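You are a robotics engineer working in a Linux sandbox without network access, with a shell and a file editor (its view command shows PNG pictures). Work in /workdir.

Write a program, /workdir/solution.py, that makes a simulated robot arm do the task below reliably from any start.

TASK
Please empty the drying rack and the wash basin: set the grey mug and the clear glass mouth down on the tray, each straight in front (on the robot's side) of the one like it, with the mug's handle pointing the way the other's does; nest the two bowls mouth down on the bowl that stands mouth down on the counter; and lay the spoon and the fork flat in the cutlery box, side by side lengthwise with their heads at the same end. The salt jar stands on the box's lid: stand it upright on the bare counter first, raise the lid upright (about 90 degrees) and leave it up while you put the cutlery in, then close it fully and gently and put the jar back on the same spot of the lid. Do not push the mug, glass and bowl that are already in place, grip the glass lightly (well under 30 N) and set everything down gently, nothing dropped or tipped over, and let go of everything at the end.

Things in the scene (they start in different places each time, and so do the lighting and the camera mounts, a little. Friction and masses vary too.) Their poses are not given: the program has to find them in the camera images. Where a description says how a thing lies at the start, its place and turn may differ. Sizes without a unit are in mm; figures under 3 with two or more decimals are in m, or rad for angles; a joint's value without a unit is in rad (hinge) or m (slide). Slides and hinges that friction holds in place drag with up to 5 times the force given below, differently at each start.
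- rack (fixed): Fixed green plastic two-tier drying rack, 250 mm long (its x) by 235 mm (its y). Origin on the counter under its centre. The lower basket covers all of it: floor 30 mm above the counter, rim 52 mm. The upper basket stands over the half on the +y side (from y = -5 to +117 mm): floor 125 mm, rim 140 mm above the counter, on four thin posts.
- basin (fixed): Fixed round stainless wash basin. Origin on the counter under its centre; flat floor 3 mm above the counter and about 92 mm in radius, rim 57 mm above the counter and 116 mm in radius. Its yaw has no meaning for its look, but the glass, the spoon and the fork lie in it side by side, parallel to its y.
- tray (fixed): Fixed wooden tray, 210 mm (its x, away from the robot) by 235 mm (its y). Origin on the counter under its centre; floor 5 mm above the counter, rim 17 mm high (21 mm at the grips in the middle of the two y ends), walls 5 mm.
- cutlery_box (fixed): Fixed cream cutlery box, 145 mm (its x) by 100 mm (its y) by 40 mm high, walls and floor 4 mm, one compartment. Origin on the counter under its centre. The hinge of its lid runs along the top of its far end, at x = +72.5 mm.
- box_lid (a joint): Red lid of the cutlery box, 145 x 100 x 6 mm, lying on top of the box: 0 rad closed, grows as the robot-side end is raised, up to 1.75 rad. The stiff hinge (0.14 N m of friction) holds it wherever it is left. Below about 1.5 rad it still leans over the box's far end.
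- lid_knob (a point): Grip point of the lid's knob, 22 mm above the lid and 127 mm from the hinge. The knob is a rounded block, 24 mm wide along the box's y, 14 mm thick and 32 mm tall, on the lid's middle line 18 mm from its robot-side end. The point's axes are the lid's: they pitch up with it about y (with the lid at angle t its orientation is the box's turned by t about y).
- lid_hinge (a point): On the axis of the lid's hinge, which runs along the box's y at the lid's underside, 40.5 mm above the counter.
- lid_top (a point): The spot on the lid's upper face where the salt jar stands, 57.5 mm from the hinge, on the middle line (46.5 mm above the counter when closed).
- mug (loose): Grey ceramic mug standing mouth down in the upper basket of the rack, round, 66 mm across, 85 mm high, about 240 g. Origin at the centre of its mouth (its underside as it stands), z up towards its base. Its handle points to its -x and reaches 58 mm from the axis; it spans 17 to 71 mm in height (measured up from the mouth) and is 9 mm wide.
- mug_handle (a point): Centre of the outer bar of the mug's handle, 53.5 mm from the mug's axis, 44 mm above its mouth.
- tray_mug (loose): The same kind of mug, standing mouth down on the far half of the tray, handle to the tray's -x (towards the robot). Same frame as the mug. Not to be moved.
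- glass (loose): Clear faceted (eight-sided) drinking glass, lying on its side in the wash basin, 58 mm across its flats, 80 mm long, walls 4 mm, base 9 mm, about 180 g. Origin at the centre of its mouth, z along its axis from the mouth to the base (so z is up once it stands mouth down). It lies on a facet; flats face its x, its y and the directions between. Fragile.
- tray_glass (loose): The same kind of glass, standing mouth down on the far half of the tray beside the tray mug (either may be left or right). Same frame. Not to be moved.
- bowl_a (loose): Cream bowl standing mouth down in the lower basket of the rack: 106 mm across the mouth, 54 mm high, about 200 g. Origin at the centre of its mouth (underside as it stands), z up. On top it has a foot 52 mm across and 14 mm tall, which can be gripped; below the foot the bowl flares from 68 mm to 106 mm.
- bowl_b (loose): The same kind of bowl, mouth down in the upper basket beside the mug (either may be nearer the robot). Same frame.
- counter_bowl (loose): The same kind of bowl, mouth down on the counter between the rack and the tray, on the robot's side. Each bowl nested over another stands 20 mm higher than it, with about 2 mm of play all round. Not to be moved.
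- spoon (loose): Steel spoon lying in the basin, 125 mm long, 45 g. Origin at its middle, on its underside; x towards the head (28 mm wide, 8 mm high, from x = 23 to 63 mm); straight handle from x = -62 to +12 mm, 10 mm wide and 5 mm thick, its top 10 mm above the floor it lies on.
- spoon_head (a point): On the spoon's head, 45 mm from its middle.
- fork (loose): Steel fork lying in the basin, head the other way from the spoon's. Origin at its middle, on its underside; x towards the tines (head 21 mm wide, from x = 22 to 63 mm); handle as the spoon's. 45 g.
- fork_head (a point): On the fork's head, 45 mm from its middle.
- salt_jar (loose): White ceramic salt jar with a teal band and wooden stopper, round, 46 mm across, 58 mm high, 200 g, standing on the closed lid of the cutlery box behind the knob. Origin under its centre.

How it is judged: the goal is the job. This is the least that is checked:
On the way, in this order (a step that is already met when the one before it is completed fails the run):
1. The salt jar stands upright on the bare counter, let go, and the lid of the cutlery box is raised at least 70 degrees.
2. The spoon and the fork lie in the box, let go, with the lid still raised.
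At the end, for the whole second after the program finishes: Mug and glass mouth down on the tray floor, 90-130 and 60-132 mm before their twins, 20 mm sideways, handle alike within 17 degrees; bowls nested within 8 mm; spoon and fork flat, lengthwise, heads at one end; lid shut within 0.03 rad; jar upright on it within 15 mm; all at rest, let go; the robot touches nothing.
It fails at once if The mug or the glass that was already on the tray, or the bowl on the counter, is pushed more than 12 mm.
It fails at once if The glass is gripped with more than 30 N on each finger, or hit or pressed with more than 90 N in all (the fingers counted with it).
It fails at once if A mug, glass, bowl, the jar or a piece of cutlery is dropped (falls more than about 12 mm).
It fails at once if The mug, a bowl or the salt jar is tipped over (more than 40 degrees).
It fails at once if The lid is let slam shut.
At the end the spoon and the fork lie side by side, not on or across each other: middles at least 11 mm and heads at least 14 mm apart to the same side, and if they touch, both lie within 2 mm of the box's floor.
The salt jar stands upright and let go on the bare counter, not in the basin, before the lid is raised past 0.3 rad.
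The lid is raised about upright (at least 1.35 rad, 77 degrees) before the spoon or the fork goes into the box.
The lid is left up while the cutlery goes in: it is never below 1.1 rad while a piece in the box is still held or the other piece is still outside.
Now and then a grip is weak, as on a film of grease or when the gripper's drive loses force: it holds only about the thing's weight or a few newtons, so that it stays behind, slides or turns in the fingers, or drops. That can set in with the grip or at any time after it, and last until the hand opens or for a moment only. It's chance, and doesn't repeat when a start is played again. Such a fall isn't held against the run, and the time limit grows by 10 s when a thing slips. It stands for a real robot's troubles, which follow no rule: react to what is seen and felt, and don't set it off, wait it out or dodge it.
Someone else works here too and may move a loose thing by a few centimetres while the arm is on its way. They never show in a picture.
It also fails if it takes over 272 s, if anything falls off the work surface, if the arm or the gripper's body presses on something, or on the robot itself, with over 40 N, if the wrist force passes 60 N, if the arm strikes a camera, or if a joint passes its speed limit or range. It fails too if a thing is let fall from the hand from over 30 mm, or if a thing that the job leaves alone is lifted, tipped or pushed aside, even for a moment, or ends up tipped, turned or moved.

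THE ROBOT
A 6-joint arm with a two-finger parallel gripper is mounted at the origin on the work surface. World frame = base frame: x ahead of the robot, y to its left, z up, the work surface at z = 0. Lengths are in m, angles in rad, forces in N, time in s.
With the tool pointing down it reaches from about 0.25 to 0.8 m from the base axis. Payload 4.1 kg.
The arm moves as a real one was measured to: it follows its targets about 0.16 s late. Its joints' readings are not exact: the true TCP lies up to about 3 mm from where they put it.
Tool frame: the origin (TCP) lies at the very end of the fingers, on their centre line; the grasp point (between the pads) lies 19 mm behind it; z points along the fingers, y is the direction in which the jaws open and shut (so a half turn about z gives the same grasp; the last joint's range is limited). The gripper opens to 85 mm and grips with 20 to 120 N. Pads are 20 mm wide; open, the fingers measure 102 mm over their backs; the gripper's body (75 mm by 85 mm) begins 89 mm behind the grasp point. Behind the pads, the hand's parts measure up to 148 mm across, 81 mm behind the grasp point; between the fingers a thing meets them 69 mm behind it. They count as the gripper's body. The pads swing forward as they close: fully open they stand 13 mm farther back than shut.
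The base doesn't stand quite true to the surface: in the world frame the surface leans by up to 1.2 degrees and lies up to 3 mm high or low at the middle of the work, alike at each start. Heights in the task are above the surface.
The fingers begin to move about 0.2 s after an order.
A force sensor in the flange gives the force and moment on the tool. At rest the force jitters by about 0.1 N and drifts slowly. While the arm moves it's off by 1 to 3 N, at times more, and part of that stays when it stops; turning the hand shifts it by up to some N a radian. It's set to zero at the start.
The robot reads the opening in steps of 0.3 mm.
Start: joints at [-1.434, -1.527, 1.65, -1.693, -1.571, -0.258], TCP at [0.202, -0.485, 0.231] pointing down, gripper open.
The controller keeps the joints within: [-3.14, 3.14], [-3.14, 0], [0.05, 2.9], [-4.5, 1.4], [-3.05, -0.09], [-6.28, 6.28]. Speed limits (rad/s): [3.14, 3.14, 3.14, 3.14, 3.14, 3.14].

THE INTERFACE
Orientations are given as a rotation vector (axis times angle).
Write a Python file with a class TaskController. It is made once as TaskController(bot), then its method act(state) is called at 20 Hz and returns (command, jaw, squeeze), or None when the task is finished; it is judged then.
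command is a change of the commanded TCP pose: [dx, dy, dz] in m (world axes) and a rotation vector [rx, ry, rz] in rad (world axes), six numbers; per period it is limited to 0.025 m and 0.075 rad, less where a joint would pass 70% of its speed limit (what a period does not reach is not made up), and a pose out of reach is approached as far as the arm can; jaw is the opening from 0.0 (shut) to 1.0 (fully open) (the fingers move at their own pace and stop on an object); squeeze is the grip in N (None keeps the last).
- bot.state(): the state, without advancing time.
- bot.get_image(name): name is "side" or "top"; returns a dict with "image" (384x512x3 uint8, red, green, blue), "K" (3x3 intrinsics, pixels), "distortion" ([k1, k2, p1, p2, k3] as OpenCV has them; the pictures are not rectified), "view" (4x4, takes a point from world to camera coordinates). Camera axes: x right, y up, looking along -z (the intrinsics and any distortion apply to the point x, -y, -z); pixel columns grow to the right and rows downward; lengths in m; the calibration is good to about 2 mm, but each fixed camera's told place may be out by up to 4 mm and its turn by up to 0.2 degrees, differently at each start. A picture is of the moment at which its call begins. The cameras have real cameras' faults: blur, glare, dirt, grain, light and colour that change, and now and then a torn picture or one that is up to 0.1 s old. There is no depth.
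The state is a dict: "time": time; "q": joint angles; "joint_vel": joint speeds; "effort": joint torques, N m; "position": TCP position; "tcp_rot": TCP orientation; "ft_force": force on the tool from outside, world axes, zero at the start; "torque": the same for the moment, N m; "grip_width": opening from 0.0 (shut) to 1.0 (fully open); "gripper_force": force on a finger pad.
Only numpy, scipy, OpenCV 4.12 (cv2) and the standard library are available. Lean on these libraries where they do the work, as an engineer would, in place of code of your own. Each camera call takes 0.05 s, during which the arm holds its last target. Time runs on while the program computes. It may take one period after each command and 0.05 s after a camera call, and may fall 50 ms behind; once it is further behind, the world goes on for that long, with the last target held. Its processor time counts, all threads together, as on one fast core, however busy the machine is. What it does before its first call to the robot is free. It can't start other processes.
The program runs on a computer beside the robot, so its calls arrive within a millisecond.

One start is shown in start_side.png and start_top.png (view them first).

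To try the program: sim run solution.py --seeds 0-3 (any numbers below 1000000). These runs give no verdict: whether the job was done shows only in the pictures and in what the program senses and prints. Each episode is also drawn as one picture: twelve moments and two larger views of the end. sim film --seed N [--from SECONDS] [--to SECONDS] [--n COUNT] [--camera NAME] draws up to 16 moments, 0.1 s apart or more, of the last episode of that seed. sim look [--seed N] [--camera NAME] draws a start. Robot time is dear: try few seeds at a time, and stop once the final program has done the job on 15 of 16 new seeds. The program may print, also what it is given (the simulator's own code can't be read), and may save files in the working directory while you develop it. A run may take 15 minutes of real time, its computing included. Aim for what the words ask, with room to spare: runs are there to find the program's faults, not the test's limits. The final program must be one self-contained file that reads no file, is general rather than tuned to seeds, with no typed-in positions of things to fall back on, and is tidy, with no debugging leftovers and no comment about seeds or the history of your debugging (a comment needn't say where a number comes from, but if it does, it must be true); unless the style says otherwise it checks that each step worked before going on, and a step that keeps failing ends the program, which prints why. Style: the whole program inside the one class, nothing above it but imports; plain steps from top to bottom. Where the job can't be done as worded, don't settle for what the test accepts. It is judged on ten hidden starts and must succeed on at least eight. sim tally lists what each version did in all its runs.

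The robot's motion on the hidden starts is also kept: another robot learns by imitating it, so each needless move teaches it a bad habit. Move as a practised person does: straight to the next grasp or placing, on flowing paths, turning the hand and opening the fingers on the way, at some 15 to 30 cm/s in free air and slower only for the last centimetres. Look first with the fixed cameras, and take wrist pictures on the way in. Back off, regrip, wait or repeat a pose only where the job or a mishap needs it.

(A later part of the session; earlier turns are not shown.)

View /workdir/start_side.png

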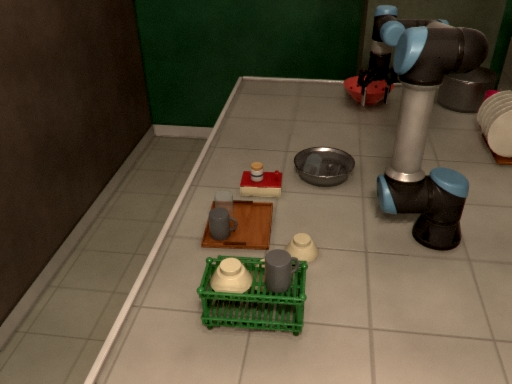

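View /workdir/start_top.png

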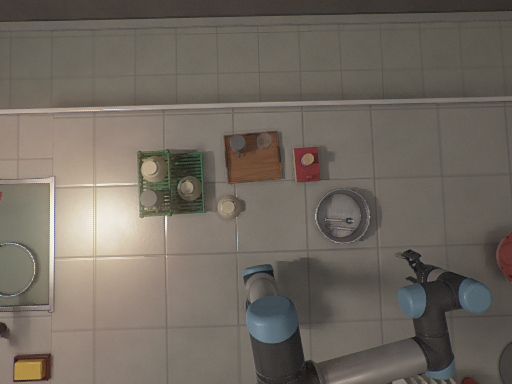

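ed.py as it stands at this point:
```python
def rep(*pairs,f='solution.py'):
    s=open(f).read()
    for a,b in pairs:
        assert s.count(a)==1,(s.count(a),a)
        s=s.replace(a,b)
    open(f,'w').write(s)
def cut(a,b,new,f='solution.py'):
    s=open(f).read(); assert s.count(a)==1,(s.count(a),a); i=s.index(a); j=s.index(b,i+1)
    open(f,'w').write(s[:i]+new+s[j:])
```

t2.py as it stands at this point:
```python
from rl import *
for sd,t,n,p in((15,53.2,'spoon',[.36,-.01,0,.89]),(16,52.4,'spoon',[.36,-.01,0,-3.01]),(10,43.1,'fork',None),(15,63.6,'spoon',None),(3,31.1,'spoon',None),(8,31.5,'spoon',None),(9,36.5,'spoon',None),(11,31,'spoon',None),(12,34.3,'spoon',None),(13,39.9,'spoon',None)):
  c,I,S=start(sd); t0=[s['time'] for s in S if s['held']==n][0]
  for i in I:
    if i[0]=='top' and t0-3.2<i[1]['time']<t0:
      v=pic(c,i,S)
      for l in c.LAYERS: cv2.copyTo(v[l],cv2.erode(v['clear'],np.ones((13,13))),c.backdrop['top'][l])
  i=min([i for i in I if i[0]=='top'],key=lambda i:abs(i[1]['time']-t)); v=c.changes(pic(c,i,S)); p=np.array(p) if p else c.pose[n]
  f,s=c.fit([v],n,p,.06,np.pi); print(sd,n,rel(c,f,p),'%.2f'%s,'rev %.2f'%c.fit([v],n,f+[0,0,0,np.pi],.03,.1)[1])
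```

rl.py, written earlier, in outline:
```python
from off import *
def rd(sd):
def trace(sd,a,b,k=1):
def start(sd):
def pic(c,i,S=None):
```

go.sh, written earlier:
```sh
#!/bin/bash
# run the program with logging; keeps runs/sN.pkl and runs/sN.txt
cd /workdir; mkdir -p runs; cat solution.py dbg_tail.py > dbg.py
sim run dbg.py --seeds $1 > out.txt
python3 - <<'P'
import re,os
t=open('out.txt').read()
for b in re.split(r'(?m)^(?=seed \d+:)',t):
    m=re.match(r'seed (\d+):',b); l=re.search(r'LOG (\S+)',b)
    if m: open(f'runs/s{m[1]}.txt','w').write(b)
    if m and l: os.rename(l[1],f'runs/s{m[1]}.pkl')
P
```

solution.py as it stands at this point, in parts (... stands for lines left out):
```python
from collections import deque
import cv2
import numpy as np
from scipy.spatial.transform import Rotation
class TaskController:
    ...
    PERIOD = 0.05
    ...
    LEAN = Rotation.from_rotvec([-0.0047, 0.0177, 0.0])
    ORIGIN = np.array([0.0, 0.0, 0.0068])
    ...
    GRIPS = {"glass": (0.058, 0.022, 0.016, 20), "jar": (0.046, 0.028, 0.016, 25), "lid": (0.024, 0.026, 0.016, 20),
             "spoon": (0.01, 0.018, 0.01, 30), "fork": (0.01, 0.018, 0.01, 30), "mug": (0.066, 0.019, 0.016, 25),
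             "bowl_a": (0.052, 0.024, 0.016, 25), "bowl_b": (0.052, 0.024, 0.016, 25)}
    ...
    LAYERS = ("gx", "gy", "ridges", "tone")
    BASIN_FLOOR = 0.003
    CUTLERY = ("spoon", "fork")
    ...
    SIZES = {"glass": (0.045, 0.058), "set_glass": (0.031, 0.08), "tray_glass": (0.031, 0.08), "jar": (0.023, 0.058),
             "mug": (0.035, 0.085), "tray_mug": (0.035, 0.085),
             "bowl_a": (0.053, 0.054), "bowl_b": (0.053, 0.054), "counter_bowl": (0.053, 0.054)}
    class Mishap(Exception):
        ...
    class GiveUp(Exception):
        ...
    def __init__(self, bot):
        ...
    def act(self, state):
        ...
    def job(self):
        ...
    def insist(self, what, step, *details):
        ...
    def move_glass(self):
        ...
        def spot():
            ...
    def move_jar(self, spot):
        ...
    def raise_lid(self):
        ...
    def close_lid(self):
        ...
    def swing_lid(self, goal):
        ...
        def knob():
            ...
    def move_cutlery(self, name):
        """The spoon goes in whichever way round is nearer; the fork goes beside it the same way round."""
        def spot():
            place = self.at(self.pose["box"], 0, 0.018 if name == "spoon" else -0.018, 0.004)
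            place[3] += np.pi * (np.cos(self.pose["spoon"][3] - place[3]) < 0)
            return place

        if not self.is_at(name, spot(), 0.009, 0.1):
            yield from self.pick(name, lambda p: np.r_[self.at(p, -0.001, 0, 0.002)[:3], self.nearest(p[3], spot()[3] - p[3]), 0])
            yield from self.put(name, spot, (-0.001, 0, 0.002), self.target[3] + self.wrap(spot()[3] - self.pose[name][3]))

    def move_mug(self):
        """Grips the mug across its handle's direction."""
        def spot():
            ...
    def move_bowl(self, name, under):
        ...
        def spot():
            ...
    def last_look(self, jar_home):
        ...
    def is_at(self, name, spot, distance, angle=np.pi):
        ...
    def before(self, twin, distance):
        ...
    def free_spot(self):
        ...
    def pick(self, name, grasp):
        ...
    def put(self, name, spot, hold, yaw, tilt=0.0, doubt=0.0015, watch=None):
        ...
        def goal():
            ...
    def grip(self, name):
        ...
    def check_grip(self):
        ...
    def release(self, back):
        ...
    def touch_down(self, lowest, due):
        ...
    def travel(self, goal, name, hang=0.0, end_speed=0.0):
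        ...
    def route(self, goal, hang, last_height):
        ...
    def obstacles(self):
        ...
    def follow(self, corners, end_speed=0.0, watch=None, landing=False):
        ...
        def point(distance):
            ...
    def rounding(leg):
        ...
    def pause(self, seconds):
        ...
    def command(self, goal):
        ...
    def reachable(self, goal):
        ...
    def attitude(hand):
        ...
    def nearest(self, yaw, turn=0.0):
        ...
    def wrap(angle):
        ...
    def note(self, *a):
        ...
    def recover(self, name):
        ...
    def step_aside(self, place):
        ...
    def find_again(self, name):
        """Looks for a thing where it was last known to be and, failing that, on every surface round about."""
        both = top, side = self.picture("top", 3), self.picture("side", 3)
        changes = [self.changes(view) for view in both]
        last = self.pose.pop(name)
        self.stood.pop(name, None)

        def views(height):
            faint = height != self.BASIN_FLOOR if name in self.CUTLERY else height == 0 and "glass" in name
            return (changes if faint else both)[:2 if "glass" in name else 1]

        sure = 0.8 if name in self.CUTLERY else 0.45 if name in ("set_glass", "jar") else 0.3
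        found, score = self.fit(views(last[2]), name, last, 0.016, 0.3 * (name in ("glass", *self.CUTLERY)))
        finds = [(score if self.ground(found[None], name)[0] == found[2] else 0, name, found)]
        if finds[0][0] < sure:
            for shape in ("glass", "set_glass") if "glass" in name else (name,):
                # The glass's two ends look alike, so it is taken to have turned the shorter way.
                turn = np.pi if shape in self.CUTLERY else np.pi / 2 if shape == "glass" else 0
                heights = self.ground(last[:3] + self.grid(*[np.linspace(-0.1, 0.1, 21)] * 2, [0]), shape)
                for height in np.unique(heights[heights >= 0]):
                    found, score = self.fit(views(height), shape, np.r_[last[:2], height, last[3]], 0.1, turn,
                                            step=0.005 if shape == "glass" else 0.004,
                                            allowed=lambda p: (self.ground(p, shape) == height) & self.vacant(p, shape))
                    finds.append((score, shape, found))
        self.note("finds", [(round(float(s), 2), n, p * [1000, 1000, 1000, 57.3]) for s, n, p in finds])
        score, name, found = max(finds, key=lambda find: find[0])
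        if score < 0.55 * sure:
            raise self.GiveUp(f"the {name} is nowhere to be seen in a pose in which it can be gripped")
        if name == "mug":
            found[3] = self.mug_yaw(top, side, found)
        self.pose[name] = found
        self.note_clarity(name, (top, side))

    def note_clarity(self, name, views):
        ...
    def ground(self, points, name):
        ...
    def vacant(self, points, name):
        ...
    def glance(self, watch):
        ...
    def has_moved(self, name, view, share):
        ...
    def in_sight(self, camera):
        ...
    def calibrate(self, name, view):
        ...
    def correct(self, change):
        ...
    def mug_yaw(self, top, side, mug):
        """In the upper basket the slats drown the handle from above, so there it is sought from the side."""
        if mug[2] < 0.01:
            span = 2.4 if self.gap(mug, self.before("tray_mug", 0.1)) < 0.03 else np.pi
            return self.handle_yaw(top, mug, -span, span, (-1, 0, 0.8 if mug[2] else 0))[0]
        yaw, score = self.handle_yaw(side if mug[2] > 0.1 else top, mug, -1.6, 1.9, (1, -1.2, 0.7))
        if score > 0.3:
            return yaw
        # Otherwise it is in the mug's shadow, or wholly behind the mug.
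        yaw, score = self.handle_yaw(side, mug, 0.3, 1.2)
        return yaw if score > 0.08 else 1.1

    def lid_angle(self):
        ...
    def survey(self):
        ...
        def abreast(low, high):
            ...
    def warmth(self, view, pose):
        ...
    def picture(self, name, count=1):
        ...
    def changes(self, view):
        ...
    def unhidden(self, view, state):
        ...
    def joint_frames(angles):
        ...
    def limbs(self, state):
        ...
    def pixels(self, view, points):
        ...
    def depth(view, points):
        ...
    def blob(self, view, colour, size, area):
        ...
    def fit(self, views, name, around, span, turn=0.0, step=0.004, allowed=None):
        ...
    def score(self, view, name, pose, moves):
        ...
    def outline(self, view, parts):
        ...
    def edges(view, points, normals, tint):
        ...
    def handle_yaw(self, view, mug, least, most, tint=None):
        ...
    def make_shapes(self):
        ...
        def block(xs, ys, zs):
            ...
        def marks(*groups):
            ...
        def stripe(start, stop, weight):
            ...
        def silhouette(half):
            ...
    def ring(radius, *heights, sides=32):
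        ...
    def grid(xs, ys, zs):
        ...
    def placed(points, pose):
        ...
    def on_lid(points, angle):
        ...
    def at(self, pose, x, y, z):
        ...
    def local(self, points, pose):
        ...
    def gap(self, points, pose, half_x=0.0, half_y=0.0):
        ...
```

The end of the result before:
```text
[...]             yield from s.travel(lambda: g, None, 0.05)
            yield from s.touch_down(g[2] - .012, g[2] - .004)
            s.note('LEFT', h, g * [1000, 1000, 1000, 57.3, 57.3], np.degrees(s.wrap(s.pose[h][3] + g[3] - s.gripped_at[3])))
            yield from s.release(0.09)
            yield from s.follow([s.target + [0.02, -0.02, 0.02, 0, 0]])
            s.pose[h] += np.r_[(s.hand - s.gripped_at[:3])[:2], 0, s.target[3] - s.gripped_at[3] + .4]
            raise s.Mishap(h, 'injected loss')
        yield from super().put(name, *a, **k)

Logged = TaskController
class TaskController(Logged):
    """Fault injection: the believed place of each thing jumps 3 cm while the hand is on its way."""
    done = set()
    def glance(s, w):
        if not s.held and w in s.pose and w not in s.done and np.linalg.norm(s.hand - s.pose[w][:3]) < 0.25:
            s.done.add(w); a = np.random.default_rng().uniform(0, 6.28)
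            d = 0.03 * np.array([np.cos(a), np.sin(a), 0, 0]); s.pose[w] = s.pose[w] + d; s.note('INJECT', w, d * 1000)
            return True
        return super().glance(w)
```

```bash
cd /workdir && python3 - <<'E'
from ed import *
rep(("return yaw if score > 0.08 else 1.1","return yaw if score > 0.26 - 0.2 * yaw else 1.1"),
("sure = 0.8 if name in self.CUTLERY else 0.45 if name in (\"set_glass\", \"jar\") else 0.3\n",
 "sure = 0.45 if name in (\"set_glass\", \"jar\") else 0.3\n        if name in self.CUTLERY:\n            sure = 0.8 if last[2] == self.BASIN_FLOOR else 0.55\n"),
("finds = [(score if self.ground","finds = [(1.2 * score if self.ground"),
("if finds[0][0] < sure:","if finds[0][0] < 1.2 * sure:"),
("self.is_at(name, spot(), 0.009, 0.1)","self.is_at(name, spot(), 0.012, 0.15)"))
E
OPENBLAS_NUM_THREADS=1 python3 t2.py; ./go.sh 60-63; cat runs/s6[0-3].txt | cut -c1-220
```

```text
15 spoon [-1.8  3.4  2.9] 0.83 rev 0.77
16 spoon [-4.7  2.9  1.4] 0.73 rev 0.57
10 fork [ 1.  -0.   0.7] 1.03 rev 1.01
15 spoon [-12.    2.4 171.2] 0.84 rev 0.66
3 spoon [-2.6 -4.3 -2.9] 0.77 rev 0.68
8 spoon [-3.7 -1.8 -3.6] 0.83 rev 0.74
9 spoon [ 17.  -36.1  53. ] 0.44 rev 0.24
11 spoon [ -3.1 -12.4   5. ] 0.57 rev 0.41
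12 spoon [-11.2  -4.1  -2.1] 0.62 rev 0.61
13 spoon [  1.1   8.8 -17.2] 0.45 rev 0.33
seed 60: ran (78.17 s, 0.32 s of it while the program computed)
  peaks (forces smoothed over 0.04 s; joint_speed as a share of its limit): {'wrist_N': 17.46, 'joint_speed': 0.57}
  printed:
    LOG runs/22548799831.pkl
    0.0 handle 4.58 0.70
    3.5 glass grip 56.76 22.25 [ 0.2 -0.   2.9]
    9.8 set_glass touched -1.78 [-0.7 -0.2  9.3] 22.52
    10.6 calib set_glass top [-1.2  0.5] 0.61 shift [ 1. -2.]
    11.3    glance spoon top 0.80 1.00 0.46
    11.8    glance jar top 0.67 0.75 0.17
    11.8    search jar top [ 1.5 -1.3] 0.45 0.48 0.67 0.75
    11.8    glance spoon top 0.78 1.00 0.40
    13.8 jar grip 44.43 25.97 [ 0.2 -0.6  4. ]
    16.6 jar touched 0.53 [-2.4  0.9  7.7] 26.38
    17.3    glance spoon top 0.54 1.00 0.22
    17.3    search spoon top [-49.5 -59. ] 0.63 0.78 1.16 1.00
    17.9    glance spoon top 0.75 1.00 0.25
    18.2    glance spoon top 0.70 1.00 0.25
    20.0 lid grip 22.36 23.18 [-2.3 -4.1  3.2]
    22.3 swing 1.65 [0.2 0.1 0.7] -7.84 -6.76 154.64
    22.9 lid 1.56 0.88
    23.0 calib jar top [0.5 0.5] 0.69 shift [ 0.  -1.7]
    26.4 spoon grip 6.88 31.95 [-0.5  0.9  2.4]
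    30.9 spoon touched -0.03 [-1.7  1.2  6.6] 32.30
    34.9 fork grip 6.88 32.04 [ 0.2 -0.3  3.4]
    39.7 fork touched -0.03 [0.  0.4 6.4] 32.29
    40.4 lid 1.56 0.83
    42.6 lid grip 22.36 22.46 [-1.2  2.8  2.7]
    46.3 swing -0.09 [-3.4 -0.4  1.3] 7.09 12.81 55.05
    46.9 lid 0.00 1.13
    48.8 jar grip 44.43 25.09 [-0.2  0.8  6.7]
    48.9 SLIP 9.25 [ 428.6 -146.    14.4]
    48.9 s, trying to put the jar back: the grip is weak.
    50.9 put back 0.72
    51.9 jar grip 43.86 26.35 [ 0.6 -0.5  4.2]
    54.8 jar touched 0.06 [-0.7  0.7  5.6] 26.36
    56.7 calib jar top [ 2.5 -0.3] 0.82 shift [ 0.4 -1.4]
    59.2 mug grip 64.50 29.33 [0.  0.1 4.5]
    62.9 mug touched 0.53 [-1.8  0.1  6.4] 29.39
    64.5 calib mug top [-1.5  1.3] 0.50 shift [ 0.4 -1.6]
    64.5 handle -9.17 0.46
    66.5 bowl_a grip 49.59 25.67 [-0.8 -0.2  6.3]
    66.5    glance counter_bowl top 0.79 0.50 0.17
    66.8    glance counter_bowl top 0.72 0.50 0.18
    67.4    glance counter_bowl top 0.59 0.56 0.13
    67.4    search counter_bowl top [1.2 3.3] 0.11 0.12 0.19 0.56
    69.2 bowl_a touched 0.55 [-2.4  0.8 11.2] 27.07
    72.3 bowl_b grip 49.30 26.95 [-0.2 -0.8  5.2]
    73.8    glance bowl_a top 0.64 0.50 0.17
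    73.8    search bowl_a top [3. 1.] 0.13 0.13 0.20 0.50
    75.7 bowl_b touched 0.72 [-1.5 -0.5  8.9] 27.08
    76.7 calib tray_glass top [0.5 0. ] 0.66 shift [ 0.5 -0.9]
    76.7 calib tray_mug top [-1.  -1.3] 0.44 shift [ 0.5 -0.9]
    76.7 calib set_glass top [0. 0.] 0.64 shift [ 0.5 -0.9]
    76.7 calib mug top [1.  1.3] 0.54 shift [ 0.5 -0.9]
    76.7 handle -7.16 0.61
    76.7 calib jar top [0.2 0. ] 0.82 shift [ 0.5 -0.9]
    76.7 review ['bowl_a', 'bowl_b', 'counter_bowl'] [-106.9    3.8    0. ] -1.43 [-103.8    0.3    0. ] [20.5 -3.8 46.5]
    Done.
seed 61: ran (80.99 s, 0.34 s of it while the program computed)
  peaks (forces smoothed over 0.04 s; joint_speed as a share of its limit): {'wrist_N': 19.69, 'joint_speed': 0.58}
  printed:
    LOG runs/22548865189.pkl
    0.0 handle -75.63 0.56
    3.5 glass grip 56.76 21.57 [ 0.2 -0.4  2.9]
    9.2 set_glass touched 5.58 [-0.2 -0.1  8.5] 22.20
    10.0 calib set_glass top [-2.  -2.8] 0.64 shift [ 1. -2.]
    10.1    glance spoon top 0.72 1.00 0.51
    11.2    glance jar top 0.54 0.75 0.17
    11.2    search jar top [ 2.8 -2.5] 0.38 0.38 0.69 0.75
    11.2    glance spoon top 0.78 1.00 0.42
    13.1 jar grip 44.43 25.66 [0.4 0.3 3.8]
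    15.9 jar touched 0.52 [-1.8  1.2  8.9] 26.53
    19.3 lid grip 22.36 23.00 [-1.9 -2.5  4. ]
    21.6 swing 1.65 [0.2 0.  1. ] -8.02 -6.73 154.87
    22.3 lid 1.56 0.91
    22.4 calib jar top [0.5 0.3] 0.70 shift [-0.6 -4.2]
    24.5    glance spoon top 0.79 0.94 0.12
    25.7 spoon grip 6.88 31.93 [-0.3  0.6  2.2]
    30.1 spoon touched -0.10 [-0.8  0.8  7. ] 32.28
    34.0 fork grip 6.88 32.02 [-0.2 -0.2  2.5]
    38.9 fork touched -0.13 [-0.9 -0.   7.6] 32.28
    39.6 lid 1.56 0.88
    41.8 lid grip 22.36 22.47 [-0.7  1.4  2.6]
    45.6 swing -0.10 [-3.5  0.   1.3] 7.87 16.73 54.23
    46.3 lid 0.02 1.12
    48.1 jar grip 44.43 24.93 [-1.4  0.6  7.4]
    51.0 jar touched 0.24 [-1.8 -0.2  5.4] 26.23
    52.9 calib jar top [0.  0.8] 0.77 shift [-0.2 -4.2]
    53.5    glance jar top 0.79 1.00 0.39
    55.5 mug grip 64.50 28.76 [-0.9 -0.5  4.5]
    59.3 mug touched 2.56 [-1.5 -0.4  8.3] 30.56
    60.0    glance jar top 0.76 1.00 0.18
    60.6    glance jar top 0.79 1.00 0.25
    61.0    glance jar top 0.78 1.00 0.32
    61.0 calib mug top [ 1.2 -0.5] 0.48 shift [-0.2 -3.6]
    61.0 handle 0.86 0.65
    61.3    glance jar top 0.75 1.00 0.36
    63.0 bowl_a grip 49.59 25.70 [-0.7 -0.6  6.4]
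    63.2 SLIP 16.50 [425.5 301.6  74. ]
    63.3 s, trying to nest the lower basket's bowl: the grip is weak.
    It has slipped out.
    66.0 finds [(0.72, 'bowl_a', array([427.9, 302.2,  30. ,   0.7]))]
    69.0 bowl_a grip 49.59 25.69 [-0.3 -0.9  6.4]
    71.8 bowl_a touched 0.65 [-1.4 -0.8  8.2] 26.87
    75.0 bowl_b grip 49.30 27.18 [-0.5  0.3  4.4]
    75.1    glance tray_mug top 0.79 1.00 0.43
    75.7    glance bowl_a top 0.78 1.00 0.35
    75.7    glance tray_mug top 0.77 1.00 0.43
    76.0    glance bowl_a top 0.75 0.69 0.30
    78.5 bowl_b touched 0.70 [-2.1  0.2  9.2] 27.35
    79.5 calib tray_glass top [0. 0.] 0.77 shift [-0.2 -4. ]
    79.5 calib tray_mug top [-0.5 -0.3] 0.40 shift [-0.2 -4. ]
    79.5 calib set_glass top [-0.2 -0.3] 0.69 shift [-0.2 -4. ]
    79.5 calib mug top [0.2 1. ] 0.55 shift [-0.2 -4. ]
    79.5 handle 2.86 0.77
    79.5 calib jar top [-0.2 -0.3] 0.90 shift [-0.2 -4. ]
    79.5 review ['bowl_a', 'bowl_b', 'counter_bowl'] [-105.     0.7    0. ] 2.15 [-104.3   -3.     0. ] [17.  -0.2 46.5]
    Done.
seed 62: ran (81.56 s, 0.36 s of it while the program computed)
  peaks (forces smoothed over 0.04 s; joint_speed as a share of its limit): {'wrist_N': 16.05, 'joint_speed': 0.57}
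  printed:
    LOG runs/22547605660.pkl
    0.0 handle -51.57 0.59
    3.8 glass grip 57.33 21.66 [0.3 0.1 4.7]
    9.6 set_glass touched 3.60 [-1.6  0.7  8.3] 21.59
    10.4 calib set_glass top [-5.2 -0.3] 0.72 shift [ 1. -2.]
    11.1    glance jar top 0.76 1.00 0.22
    11.6    glance jar side 0.69 1 0.16
    11.6    search jar side [0.8 5. ] 0.63 0.64 0.91 1
    13.5 jar grip 44.43 25.61 [0.7 0.6 3.5]
    16.5 jar touched 0.60 [-2.1  1.4 13.4] 26.90
    20.0 lid grip 22.36 23.38 [-1.8 -5.2  2.8]
    22.3 swing 1.65 [0.  0.5 0.9] -4.87 -4.37 154.72
    23.0 lid 1.60 0.90
    23.1 calib jar top [0.2 0.3] 0.57 shift [-3.2 -2.7]
    24.5    glance spoon top 0.65 0.62 0.17
    24.5    search spoon top [-60.   57.7] 0.45 0.63 0.69 0.62
    24.8    glance spoon top 0.74 0.81 0.11
    26.0 spoon grip 6.88 31.92 [-0.9 -0.4  3.5]
    30.0 spoon touched -0.14 [-1.6  0.9  7. ] 32.21
    33.4 fork grip 6.88 32.01 [-0.7 -0.3  3.7]
    38.4 fork touched -0.11 [-1.2  0.4  6.4] 32.22
    39.1 lid 1.60 0.89
    41.3 lid grip 22.36 22.69 [-0.4  2.1  1.6]
    44.2 swing -0.04 [-1.7 -1.   0.5] 3.79 12.77 60.23
    44.9 lid 0.00 1.10
    46.9 jar grip 44.43 24.54 [-1.6  0.4  8.4]
    50.0 jar touched 0.10 [-1.2  0.7  5.6] 26.24
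    51.9 calib jar top [ 0.  -0.5] 0.80 shift [-3.  -1.8]
    54.6 mug grip 64.50 28.92 [1.3 0.1 3.9]
    58.7 mug touched 0.73 [-1.5 -0.2  6.2] 28.92
    59.5    glance jar top 0.80 1.00 0.17
    60.6    glance jar top 0.75 1.00 0.34
    60.6 calib mug top [3.2 2. ] 0.48 shift [-3.  -2.2]
    60.6 handle 0.86 0.45
    60.9    glance jar top 0.80 1.00 0.40
    61.2    glance jar top 0.79 1.00 0.45
    62.5 bowl_a grip 49.59 26.17 [-0.1 -0.2  5.5]
    62.5    glance jar top 0.73 1.00 0.51
    62.7 SLIP 22.70 [466.4 318.   74. ]
    62.8 s, trying to nest the lower basket's bowl: it is not in the fingers.
    65.1 finds [(0.78, 'bowl_a', array([483.9, 319.1,  30. ,   2.1]))]
    66.9    glance jar top 0.79 1.00 0.47
    68.1 bowl_a grip 49.59 26.38 [-0.3  0.2  6. ]
    68.7    glance jar top 0.78 1.00 0.48
    71.3 bowl_a touched 0.65 [-2.1  0.   7.1] 26.71
    74.8 bowl_b grip 49.30 27.16 [ 0.3 -0.4  4.6]
    75.9 SLIP 12.61 [505.  296.4 212.6]
    79.1 bowl_b touched 3.66 [-3.4  1.1 10.5] 32.98
    80.1 calib tray_glass top [-0.5 -1. ] 0.89 shift [-2.8 -0.7]
    80.1 calib tray_mug top [-1.5 -1. ] 0.37 shift [-2.8 -0.7]
    80.1 calib set_glass top [-0.2  0.3] 0.80 shift [-2.8 -0.7]
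    80.1 calib jar top [0. 0.] 0.85 shift [-2.8 -0.7]
    80.1 review ['mug', 'bowl_a', 'bowl_b', 'counter_bowl'] [-102.6    3.5    0. ] 6.59 [-107.1    0.5    0. ] [17.6 -3.2 46.5]
    Done.
seed 63: ran (75.18 s, 0.33 s of it while the program computed)
  peaks (forces smoothed over 0.04 s; joint_speed as a share of its limit): {'wrist_N': 25.21, 'joint_speed': 0.56}
  printed:
    LOG runs/22547660562.pkl
    0.0 handle -1.43 0.68
    4.0 glass grip 56.76 21.81 [-0.3  0.2  3. ]
    9.9 set_glass touched -7.87 [-1.3  0.7  8. ] 22.93
    10.7 calib set_glass top [-4.5 -0.3] 1.04 shift [ 1. -2.]
    10.8    glance jar top 0.76 1.00 0.24
    13.8 jar grip 44.43 25.39 [-1.4  0.4  4.4]
    14.1 SLIP 28.03 [ 588.8 -199.9   69.2]
    17.1 jar touched 3.77 [-3.   1.6 16.8] 29.28
    20.5 lid grip 22.36 22.60 [-6.  18.1 14.9]
    22.8 swing 1.65 [-0.3  2.3  1.5] -4.00 -2.56 155.46
    23.4 lid 1.56 0.95
    23.5 calib jar top [-3. -1.] 0.64 shift [-2.6 -4.5]
    24.1    glance spoon top 0.74 0.75 0.31
    26.4 spoon grip 6.88 31.95 [-0.2  0.3  2.6]
    30.3 spoon touched -0.04 [-1.1  0.5  6.8] 32.30
    33.7 fork grip 6.88 32.07 [-0.6 -0.4  2.1]
    39.2 fork touched -0.07 [-0.5  0.   6.1] 32.43
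    39.9 lid 1.56 0.92
    42.1 lid grip 22.36 23.10 [-0.  -0.9  1.7]
    45.7 swing -0.08 [-2.6  0.4  0.8] 3.48 10.34 54.81
    46.3 lid 0.00 1.06
    48.2 jar grip 44.43 25.03 [-0.2 -0.1  5.6]
    51.0 jar touched 0.19 [-0.6  0.6  5. ] 26.25
    52.9 calib jar top [1.  0.5] 0.90 shift [-4.7 -4.9]
    55.6 mug grip 64.50 30.28 [-0.4  0.8  2.9]
    59.5 mug touched 0.60 [-0.4  0.7  5. ] 30.12
    61.7 calib mug top [-1.   1.3] 0.53 shift [-4.7 -4.4]
    61.7 handle -1.15 0.37
    63.4 bowl_a grip 49.30 26.66 [ 0.4 -0.5  5.5]
    66.2 bowl_a touched 0.64 [-1.   0.   6.1] 26.74
    69.3 bowl_b grip 49.30 27.16 [ 0.5 -0.2  3.8]
    72.7 bowl_b touched 0.66 [-1.1 -0.5  7.4] 27.26
    73.7 calib tray_glass top [0. 0.] 1.07 shift [-4.7 -3.6]
    73.7 calib tray_mug top [-0.2 -0.3] 0.43 shift [-4.7 -3.6]
    73.7 calib set_glass top [-0.2  0. ] 1.08 shift [-4.7 -3.6]
    73.7 calib mug top [ 0.  -0.5] 0.51 shift [-4.7 -3.6]
    73.7 handle -1.15 0.42
    73.7 calib jar top [-0.2 -0.8] 0.89 shift [-4.7 -3.6]
    73.7 review ['bowl_a', 'bowl_b', 'counter_bowl'] [-107.8    1.     0. ] -1.15 [-106.8   -0.3    0. ] [13.3 -1.3 46.5]
    Done.
seed 60 drawn, picture: /workdir/pics/film_92_60.png
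seed 61 drawn, picture: /workdir/pics/film_92_61.png
seed 62 drawn, picture: /workdir/pics/film_92_62.png
seed 63 drawn, picture: /workdir/pics/film_92_63.png
4 run
```

```bash
cd /workdir && export OPENBLAS_NUM_THREADS=1; python3 -c "
from rl import *
trace(62,61.7,63.8); print(); trace(63,13.7,14.5); print(); trace(63,19.6,21.0,2); print(); trace(62,75.6,76.5); show(62,58,67,[.47,.318,.03],n=8)"
```

View /workdir/pics/film_92_62.png

```text
61.71 [466.9 317.4  84.1] [466.6 318.1  73.2  92.2   0. ] w 76.0 g 0.0 [ 5.7 -0.8  0.4] [ 1.2 -7.9  1.2]
61.76 [466.7 317.8  80.8] [466.6 318.1  71.7  92.2   0. ] w 76.0 g 0.0 [ 5.5 -0.4 -0.1] [ 0.  -8.4  2.1]
61.81 [466.6 317.9  78.1] [466.6 318.1  70.5  92.2   0. ] w 76.0 g 0.0 [ 5.5 -1.2  1. ] [-1.8 -6.5  1.9]
61.86 [466.6 318.   75.8] [466.6 318.1  69.5  92.2   0. ] w 76.0 g 0.0 [ 5.5 -1.6  0.5] [-1.1 -6.6  2.8]
61.91 [466.6 318.1  73.9] [466.6 318.1  69.   92.2   0. ] w 76.0 g 0.0 [ 5.4 -0.8 -0.1] [-1.3 -6.5  2.8]
61.96 [466.6 318.1  72.3] [466.6 318.1  69.   92.2   0. ] w 76.0 g 0.0 [ 5.  -0.7  0.7] [-0.3 -6.6  1.8]
62.01 [466.6 318.1  71. ] [466.6 318.1  69.   92.2   0. ] w 76.0 g 0.0 [ 4.9 -0.4  0.6] [-0.8 -7.8  2.7]
62.06 [466.6 318.1  70.1] [466.6 318.1  69.   92.2   0. ] w 76.0 g 0.0 [ 5.2 -0.3  0.8] [-2.4 -6.5  3.4]
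62.11 [466.6 318.1  69.6] [466.6 318.1  69.   92.2   0. ] w 76.0 g 0.0 [ 5.1 -0.8  1. ] [-0.7 -5.5  3.1]
62.16 [466.6 318.1  69.3] [466.6 318.1  69.   92.2   0. ] w 76.0 g 0.0 [ 5.  -0.4  1. ] [-0.9 -7.8  1.5]
62.21 [466.6 318.1  69.1] [466.6 318.1  69.   92.2   0. ] w 70.2 g 0.0 [ 5.1 -0.4  0.9] [ 0.2 -5.4  3.1]
62.26 [466.6 318.1  69. ] [466.6 318.1  69.   92.2   0. ] w 62.8 g 0.0 [ 5.1 -0.3  0.9] [-1.  -6.5  2.4]
62.31 [466.6 318.1  69. ] [466.6 318.1  69.   92.2   0. ] w 55.3 g 0.0 [ 5.1 -0.5  0.7] [-0.7 -7.8  3.6]
62.36 [466.9 318.2  69.3] [466.6 318.1  69.   92.2   0. ] w 49.6 g 26.1 [ 5.5 -1.2  5.2] [-19.   -8.6   3.1]
62.41 [466.9 318.2  69.5] [466.6 318.1  69.   92.2   0. ] w 49.6 g 26.2 [ 4.7 -1.   6.5] [-12.2  12.9   2.8]
62.46 [466.9 318.2  69.4] [466.6 318.1  70.2  92.2   0. ] w 49.6 g 26.2 [ 4.9 -1.   6.5] [-13.8  13.8   3.5]
62.51 [466.9 318.2  69.4] [466.6 318.1  77.8  92.2   0. ] w 49.6 g 26.0 [ 5.8 -0.2  3.2] [  5.2 -21.    1.9]
62.61 [466.6 318.1  69.6] [466.6 318.1  82.8  92.2   0. ] w 49.6 g 25.7 [ 5.6 -0.6 -1.2] [-0.9 -8.3  2.7]
62.66 [466.4 318.   70.8] [466.6 318.1  89.   92.2   0. ] w 49.6 g 24.8 [ 5.2 -0.1 -2.8] [-0.6 -8.2  2.4]
62.71 [466.4 318.   74. ] [466.6 318.1  96.5  92.2   0. ] w 49.3 g 22.7 [ 4.7 -0.5 -2.5] [ 0.2 -4.8  0.6]
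62.76 [466.4 318.   78.3] [466.6 318.1 105.3  92.2   0. ] w 48.7 g 24.4 [ 5.4 -0.3 -2.4] [ 0.1 -5.3  3. ]
62.81 [466.4 318.1  83.6] [466.6 318.1 106.5  92.2   0. ] w 41.3 g 0.0 [ 4.6 -1.4 -1. ] [-11.9   9.1   3.9]
62.86 [466.6 318.1  90. ] [466.6 318.1 109.   92.2   0. ] w 29.5 g 0.0 [ 5.5 -0.5  0.1] [-0.9 -5.4  1.2]
62.91 [466.8 318.2  96.3] [466.6 318.1 112.8  92.2   0. ] w 17.5 g 0.0 [ 5.  -0.6  1.3] [-1.5 -7.1  1.7]
62.96 [466.9 318.2 101.1] [466.6 318.1 117.8  92.2   0. ] w 5.4 g 0.0 [ 5.4 -0.6  1.3] [-0.6 -7.5  2. ]
63.01 [466.8 318.2 105. ] [466.6 318.1 124.   92.2   0. ] w 0.3 g 0.0 [ 5.2 -0.1  0.1] [-0.6 -7.7  1.6]
63.06 [466.7 318.2 109. ] [466.6 318.1 131.5  92.2   0. ] w 0.0 g 0.0 [ 5.5  0.1 -0.3] [-0.2 -9.6  1.6]
63.11 [466.6 318.1 113.4] [466.6 318.1 140.2  92.2   0. ] w 0.0 g 0.0 [ 5.7  0.2 -0.8] [-0.2 -6.8  2. ]
63.16 [466.6 318.1 118.7] [466.6 318.1 150.3  92.2   0. ] w 0.0 g 0.0 [ 6.  -0.9 -0.5] [-0.6 -6.8  2.8]
63.21 [466.6 318.1 125.1] [466.6 318.1 161.5  92.2   0. ] w 0.0 g 0.0 [ 5.1 -0.2 -0.7] [-0.5 -7.6  2.7]
63.26 [466.7 318.1 132.6] [466.6 318.1 174.   92.2   0. ] w 0.0 g 0.0 [ 5.4 -0.  -0.4] [ 0.2 -8.7  3.5]
63.31 [466.7 318.2 141.3] [466.6 318.1 187.   92.2   0. ] w 0.0 g 0.0 [ 5.5  0.3 -0.1] [-0.1 -9.   2.3]
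63.36 [466.8 318.2 151.2] [466.6 318.1 200.   92.2   0. ] w 0.0 g 0.0 [ 4.7 -0.6 -0.7] [ 0.8 -8.1  1.6]
63.41 [466.9 318.3 162.3] [466.6 318.1 213.   92.2   0. ] w 0.0 g 0.0 [ 5.  -0.9 -0.1] [ 0.1 -6.9  3.4]
63.46 [467.1 318.3 174.2] [466.6 317.5 226.   92.2   0. ] w 0.0 g 0.0 [ 5.2 -0.6 -0.3] [ 0.5 -8.7  2.4]
63.51 [467.1 318.3 186.6] [466.6 312.2 237.7  92.2   0. ] w 0.0 g 0.0 [ 4.9 -1.  -0.3] [ 0.5 -6.6  2.4]
63.56 [467.2 318.2 199.2] [466.5 302.6 246.3  92.2   0. ] w 0.0 g 0.0 [ 5.9 -0.6  0.1] [ 6.4 -7.2  2.9]
63.61 [467.2 317.1 211.8] [466.3 290.8 251.8  92.2   0. ] w 0.0 g 0.0 [5.5 0.9 0.7] [14.6 -8.7  1.9]
63.66 [467.2 313.9 223.7] [466.2 278.4 255.4  92.2   0. ] w 0.0 g 0.0 [5.  0.8 0.9] [18.8 -8.2  2. ]
63.71 [467.2 307.8 233.9] [466.  265.6 257.7  92.2   0. ] w 0.0 g 0.0 [5.8 0.9 2.1] [17.  -8.1  1.4]
63.76 [467.1 299.2 242. ] [465.9 252.7 259.1  92.2   0. ] w 0.0 g 0.0 [6.  0.2 2.1] [11.4 -8.2  2.5]

13.72 [ 589.2 -200.3   60.9] [ 589.  -200.1   60.5   88.6    0. ] w 44.4 g 25.4 [-2.5  0.2  5. ] [ 5.6 20.5  0.7]
13.78 [ 589.2 -200.3   60.9] [ 589.  -200.1   61.8   88.6    0. ] w 44.4 g 25.4 [-2.4  0.4  4.7] [ 6.2 19.1 -0.8]
13.82 [ 589.2 -200.3   60.9] [ 589.  -200.1   64.2   88.6    0. ] w 44.4 g 25.4 [-2.2 -0.   4.4] [ 5.  16.5  0.7]
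13.88 [ 589.1 -200.2   61.1] [ 589.  -200.1   68.    88.6    0. ] w 44.4 g 25.4 [-1.7 -0.1  0.2] [ -8.4 -18.6  -0.1]
13.93 [ 588.9 -200.    61.4] [ 589.  -200.1   73.    88.6    0. ] w 44.4 g 25.8 [-2.6  0.  -2.4] [ 3.1 -4.9 -0.1]
13.97 [ 588.8 -200.    62.9] [ 589.  -200.1   79.2   88.6    0. ] w 44.4 g 25.8 [-1.7 -0.4 -2.7] [ 2.3 -5.2 -1.1]
14.03 [ 588.7 -199.9   65.4] [ 589.  -200.1   86.8   88.6    0. ] w 44.4 g 25.6 [-2.  -0.2 -2.9] [ 1.7 -4.4 -0.3]
14.07 [ 588.8 -199.9   69.2] [ 589.  -200.1   95.5   88.6    0. ] w 44.1 g 28.0 [-2.3 -0.4 -3.7] [ 3.1 -0.3 -1.1]
14.12 [ 588.8 -200.    74.2] [ 588.9 -200.1  105.5   88.6    0. ] w 44.1 g 27.9 [-2.1  0.5 -3.4] [ 1.3 -2.3  0.2]
14.18 [ 588.8 -200.    80.4] [ 582.  -199.1  113.7   88.6    0. ] w 44.1 g 27.9 [-2.  -0.2 -3.6] [ 0.6 -4.3 -0.5]
14.22 [ 588.8 -200.    87.8] [ 570.4 -197.4  117.9   88.6    0. ] w 44.1 g 27.9 [-1.   0.1 -4.2] [  0.7 -14.6  -1.5]
14.28 [ 587.7 -200.    95.9] [ 557.7 -195.5  120.1   88.6    0. ] w 44.1 g 27.9 [-0.4 -1.2 -3.6] [ -0.5 -31.5  -0.6]
14.32 [ 583.8 -199.4  103.7] [ 544.9 -193.6  121.4   88.6    0. ] w 44.1 g 27.9 [ 0.8 -0.8 -1.8] [  0.1 -32.8  -2.7]
14.38 [ 576.8 -198.5  110. ] [ 532.1 -191.7  122.1   88.6    0. ] w 44.1 g 27.9 [ 0.1 -0.5 -1.2] [ -2.4 -26.4   0.5]
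14.43 [ 567.4 -197.2  114.6] [ 519.2 -189.8  122.4   88.6    0. ] w 44.1 g 27.9 [-1.2 -1.3 -1.6] [  0.7 -16.   -3.6]
14.47 [ 556.5 -195.6  117.9] [ 506.4 -187.9  122.5   88.6    0. ] w 44.1 g 27.9 [-1.8  0.3 -2.3] [ -0.6 -10.7   0.6]

19.62 [ 520.9 -197.2   83.4] [ 522.  -197.4   67.2   -1.4    0. ] w 49.9 g 0.0 [-1.1  0.1 -0.7] [-1.5 -6.5 -2.9]
19.73 [ 521.6 -197.3   74.6] [ 522.  -197.4   63.1   -1.4    0. ] w 49.9 g 0.0 [-0.8  0.5  0.1] [-1.8 -3.8 -0.7]
19.82 [ 521.9 -197.4   68.3] [ 522.  -197.4   60.2   -1.4    0. ] w 49.9 g 0.0 [-0.4  0.8 -0.2] [-2.7 -2.6 -1.7]
19.93 [ 522.  -197.4   63.8] [ 522.  -197.4   58.5   -1.4    0. ] w 49.9 g 0.0 [-1.1  1.4  0.5] [-2.6 -4.6 -3.8]
20.02 [ 522.  -197.4   60.8] [ 522.  -197.4   58.5   -1.4    0. ] w 49.9 g 0.0 [-1.1  0.7  0.1] [ 0.1 -3.9 -3.9]
20.12 [ 522.  -197.4   59.2] [ 522.  -197.4   58.5   -1.4    0. ] w 49.9 g 0.0 [-0.9  0.6  0.5] [-2.1 -2.8 -4.5]
20.23 [ 522.  -197.4   58.7] [ 522.  -197.4   58.5   -1.4    0. ] w 44.1 g 0.0 [-0.7  1.2  0.6] [-4.6 -4.5 -2.6]
20.32 [ 522.  -197.4   58.6] [ 522.  -197.4   58.5   -1.4    0. ] w 29.2 g 1.0 [-1.5  1.   2.4] [20.2  4.4 -1.6]
20.43 [ 522.2 -195.5   58.8] [ 522.  -197.4   58.5   -1.4    0. ] w 22.4 g 22.6 [-6.8 19.2 15.5] [563.1 186.3   5. ]
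20.52 [ 522.2 -195.5   58.8] [ 522.3 -197.    60.4   -1.4    0. ] w 22.4 g 22.6 [-7.  18.5 15.1] [549.9 184.2   4.2]
20.62 [ 522.1 -195.3   59. ] [ 523.3 -196.4   64.8   -1.4    0. ] w 22.4 g 21.7 [-3.3 15.9  4.5] [474.7  78.1   4.4]
20.73 [ 522.5 -195.1   60.6] [ 525.5 -196.    71.6   -1.4    0. ] w 22.4 g 20.9 [ 1.  11.1 -4.4] [324.3 -53.2   7.1]
20.82 [ 523.5 -195.    64.8] [ 529.2 -195.8   80.8   -1.4    0. ] w 22.4 g 20.9 [ 0.9  9.1 -5.2] [232.8 -41.9   0.5]
20.93 [ 525.8 -195.    71.6] [ 534.3 -195.7   91.3   -1.4    0. ] w 22.4 g 20.8 [-0.5  6.5 -4.6] [177.3   8.6   2.5]

75.61 [518.4 361.5 218.1] [506.8 308.2 214.6  92.2   0. ] w 49.3 g 26.7 [ 4.7  1.  -1.1] [ 2.9 -7.1  1.9]
75.66 [515.7 348.1 217.7] [504.1 295.6 212.7  92.2   0. ] w 49.3 g 26.7 [ 4.7  0.2 -0.6] [-1.8 -6.2  2.1]
75.71 [513.  334.9 216.9] [501.5 283.  210.5  92.2   0. ] w 49.3 g 26.7 [ 5.  -0.4 -0.9] [-1.6 -7.3  2.4]
75.76 [510.3 321.9 215.8] [498.9 270.5 208.1  92.2   0. ] w 49.3 g 26.7 [ 4.7  0.  -0.2] [-2.4 -5.   3.3]
75.81 [507.6 309.1 214.3] [496.3 258.  205.5  92.2   0. ] w 49.3 g 26.6 [ 6.2  0.1 -1.8] [-1.4 -7.2  1.1]
75.86 [505.  296.4 212.6] [493.8 245.7 202.1  92.2   0. ] w 50.5 g 12.6 [ 5.7 -0.4 -0.2] [-1.1 -7.1  2.5]
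75.91 [502.3 283.8 210.4] [491.2 233.5 198.8  92.2   0. ] w 48.7 g 32.1 [ 6.7 -0.2 -1.2] [ 0.8 -9.7  3.4]
75.96 [499.7 271.3 208. ] [488.7 221.2 195.4  92.2   0. ] w 48.7 g 32.1 [ 6.5 -1.3 -1.6] [-2.4 -8.3  3.5]
76.01 [497.2 258.8 205.1] [483.8 198.  189.   92.2   0. ] w 48.7 g 32.1 [ 5.7 -1.1 -1.2] [-1.  -7.1  2.7]
76.11 [492.3 236.1 199.4] [481.3 185.7 185.7  92.2   0. ] w 48.7 g 32.1 [ 5.3 -0.5 -1.8] [ 0.5 -6.3  2.6]
76.16 [490.1 225.6 196.6] [478.7 173.4 182.3  92.2   0. ] w 48.7 g 32.1 [ 5.2  1.3 -1.1] [ 24.2 -11.2   1.3]
76.21 [487.6 212.9 193.2] [476.2 161.1 178.9  92.2   0. ] w 48.7 g 32.1 [ 4.5 -0.4 -1.5] [ 1.1 -7.1  2.7]
76.26 [484.9 199.9 189.6] [473.6 148.8 175.6  92.2   0. ] w 48.7 g 32.1 [ 5.   0.1 -2. ] [-3.1 -6.4  2.1]
76.31 [482.2 187.  186.1] [468.8 125.7 169.2  92.2   0. ] w 48.7 g 32.1 [ 4.7  1.  -1.4] [-0.6 -4.8  1.5]
76.41 [477.2 164.  179.7] [466.2 113.4 165.8  92.2   0. ] w 48.7 g 32.1 [ 5.5  0.1 -1.4] [ 1.5 -5.   2.2]
76.46 [475.1 153.4 176.9] [463.7 101.1 162.3  92.2   0. ] w 48.7 g 32.1 [ 6.2  1.8 -0.2] [ 23.  -13.    0.8]
```

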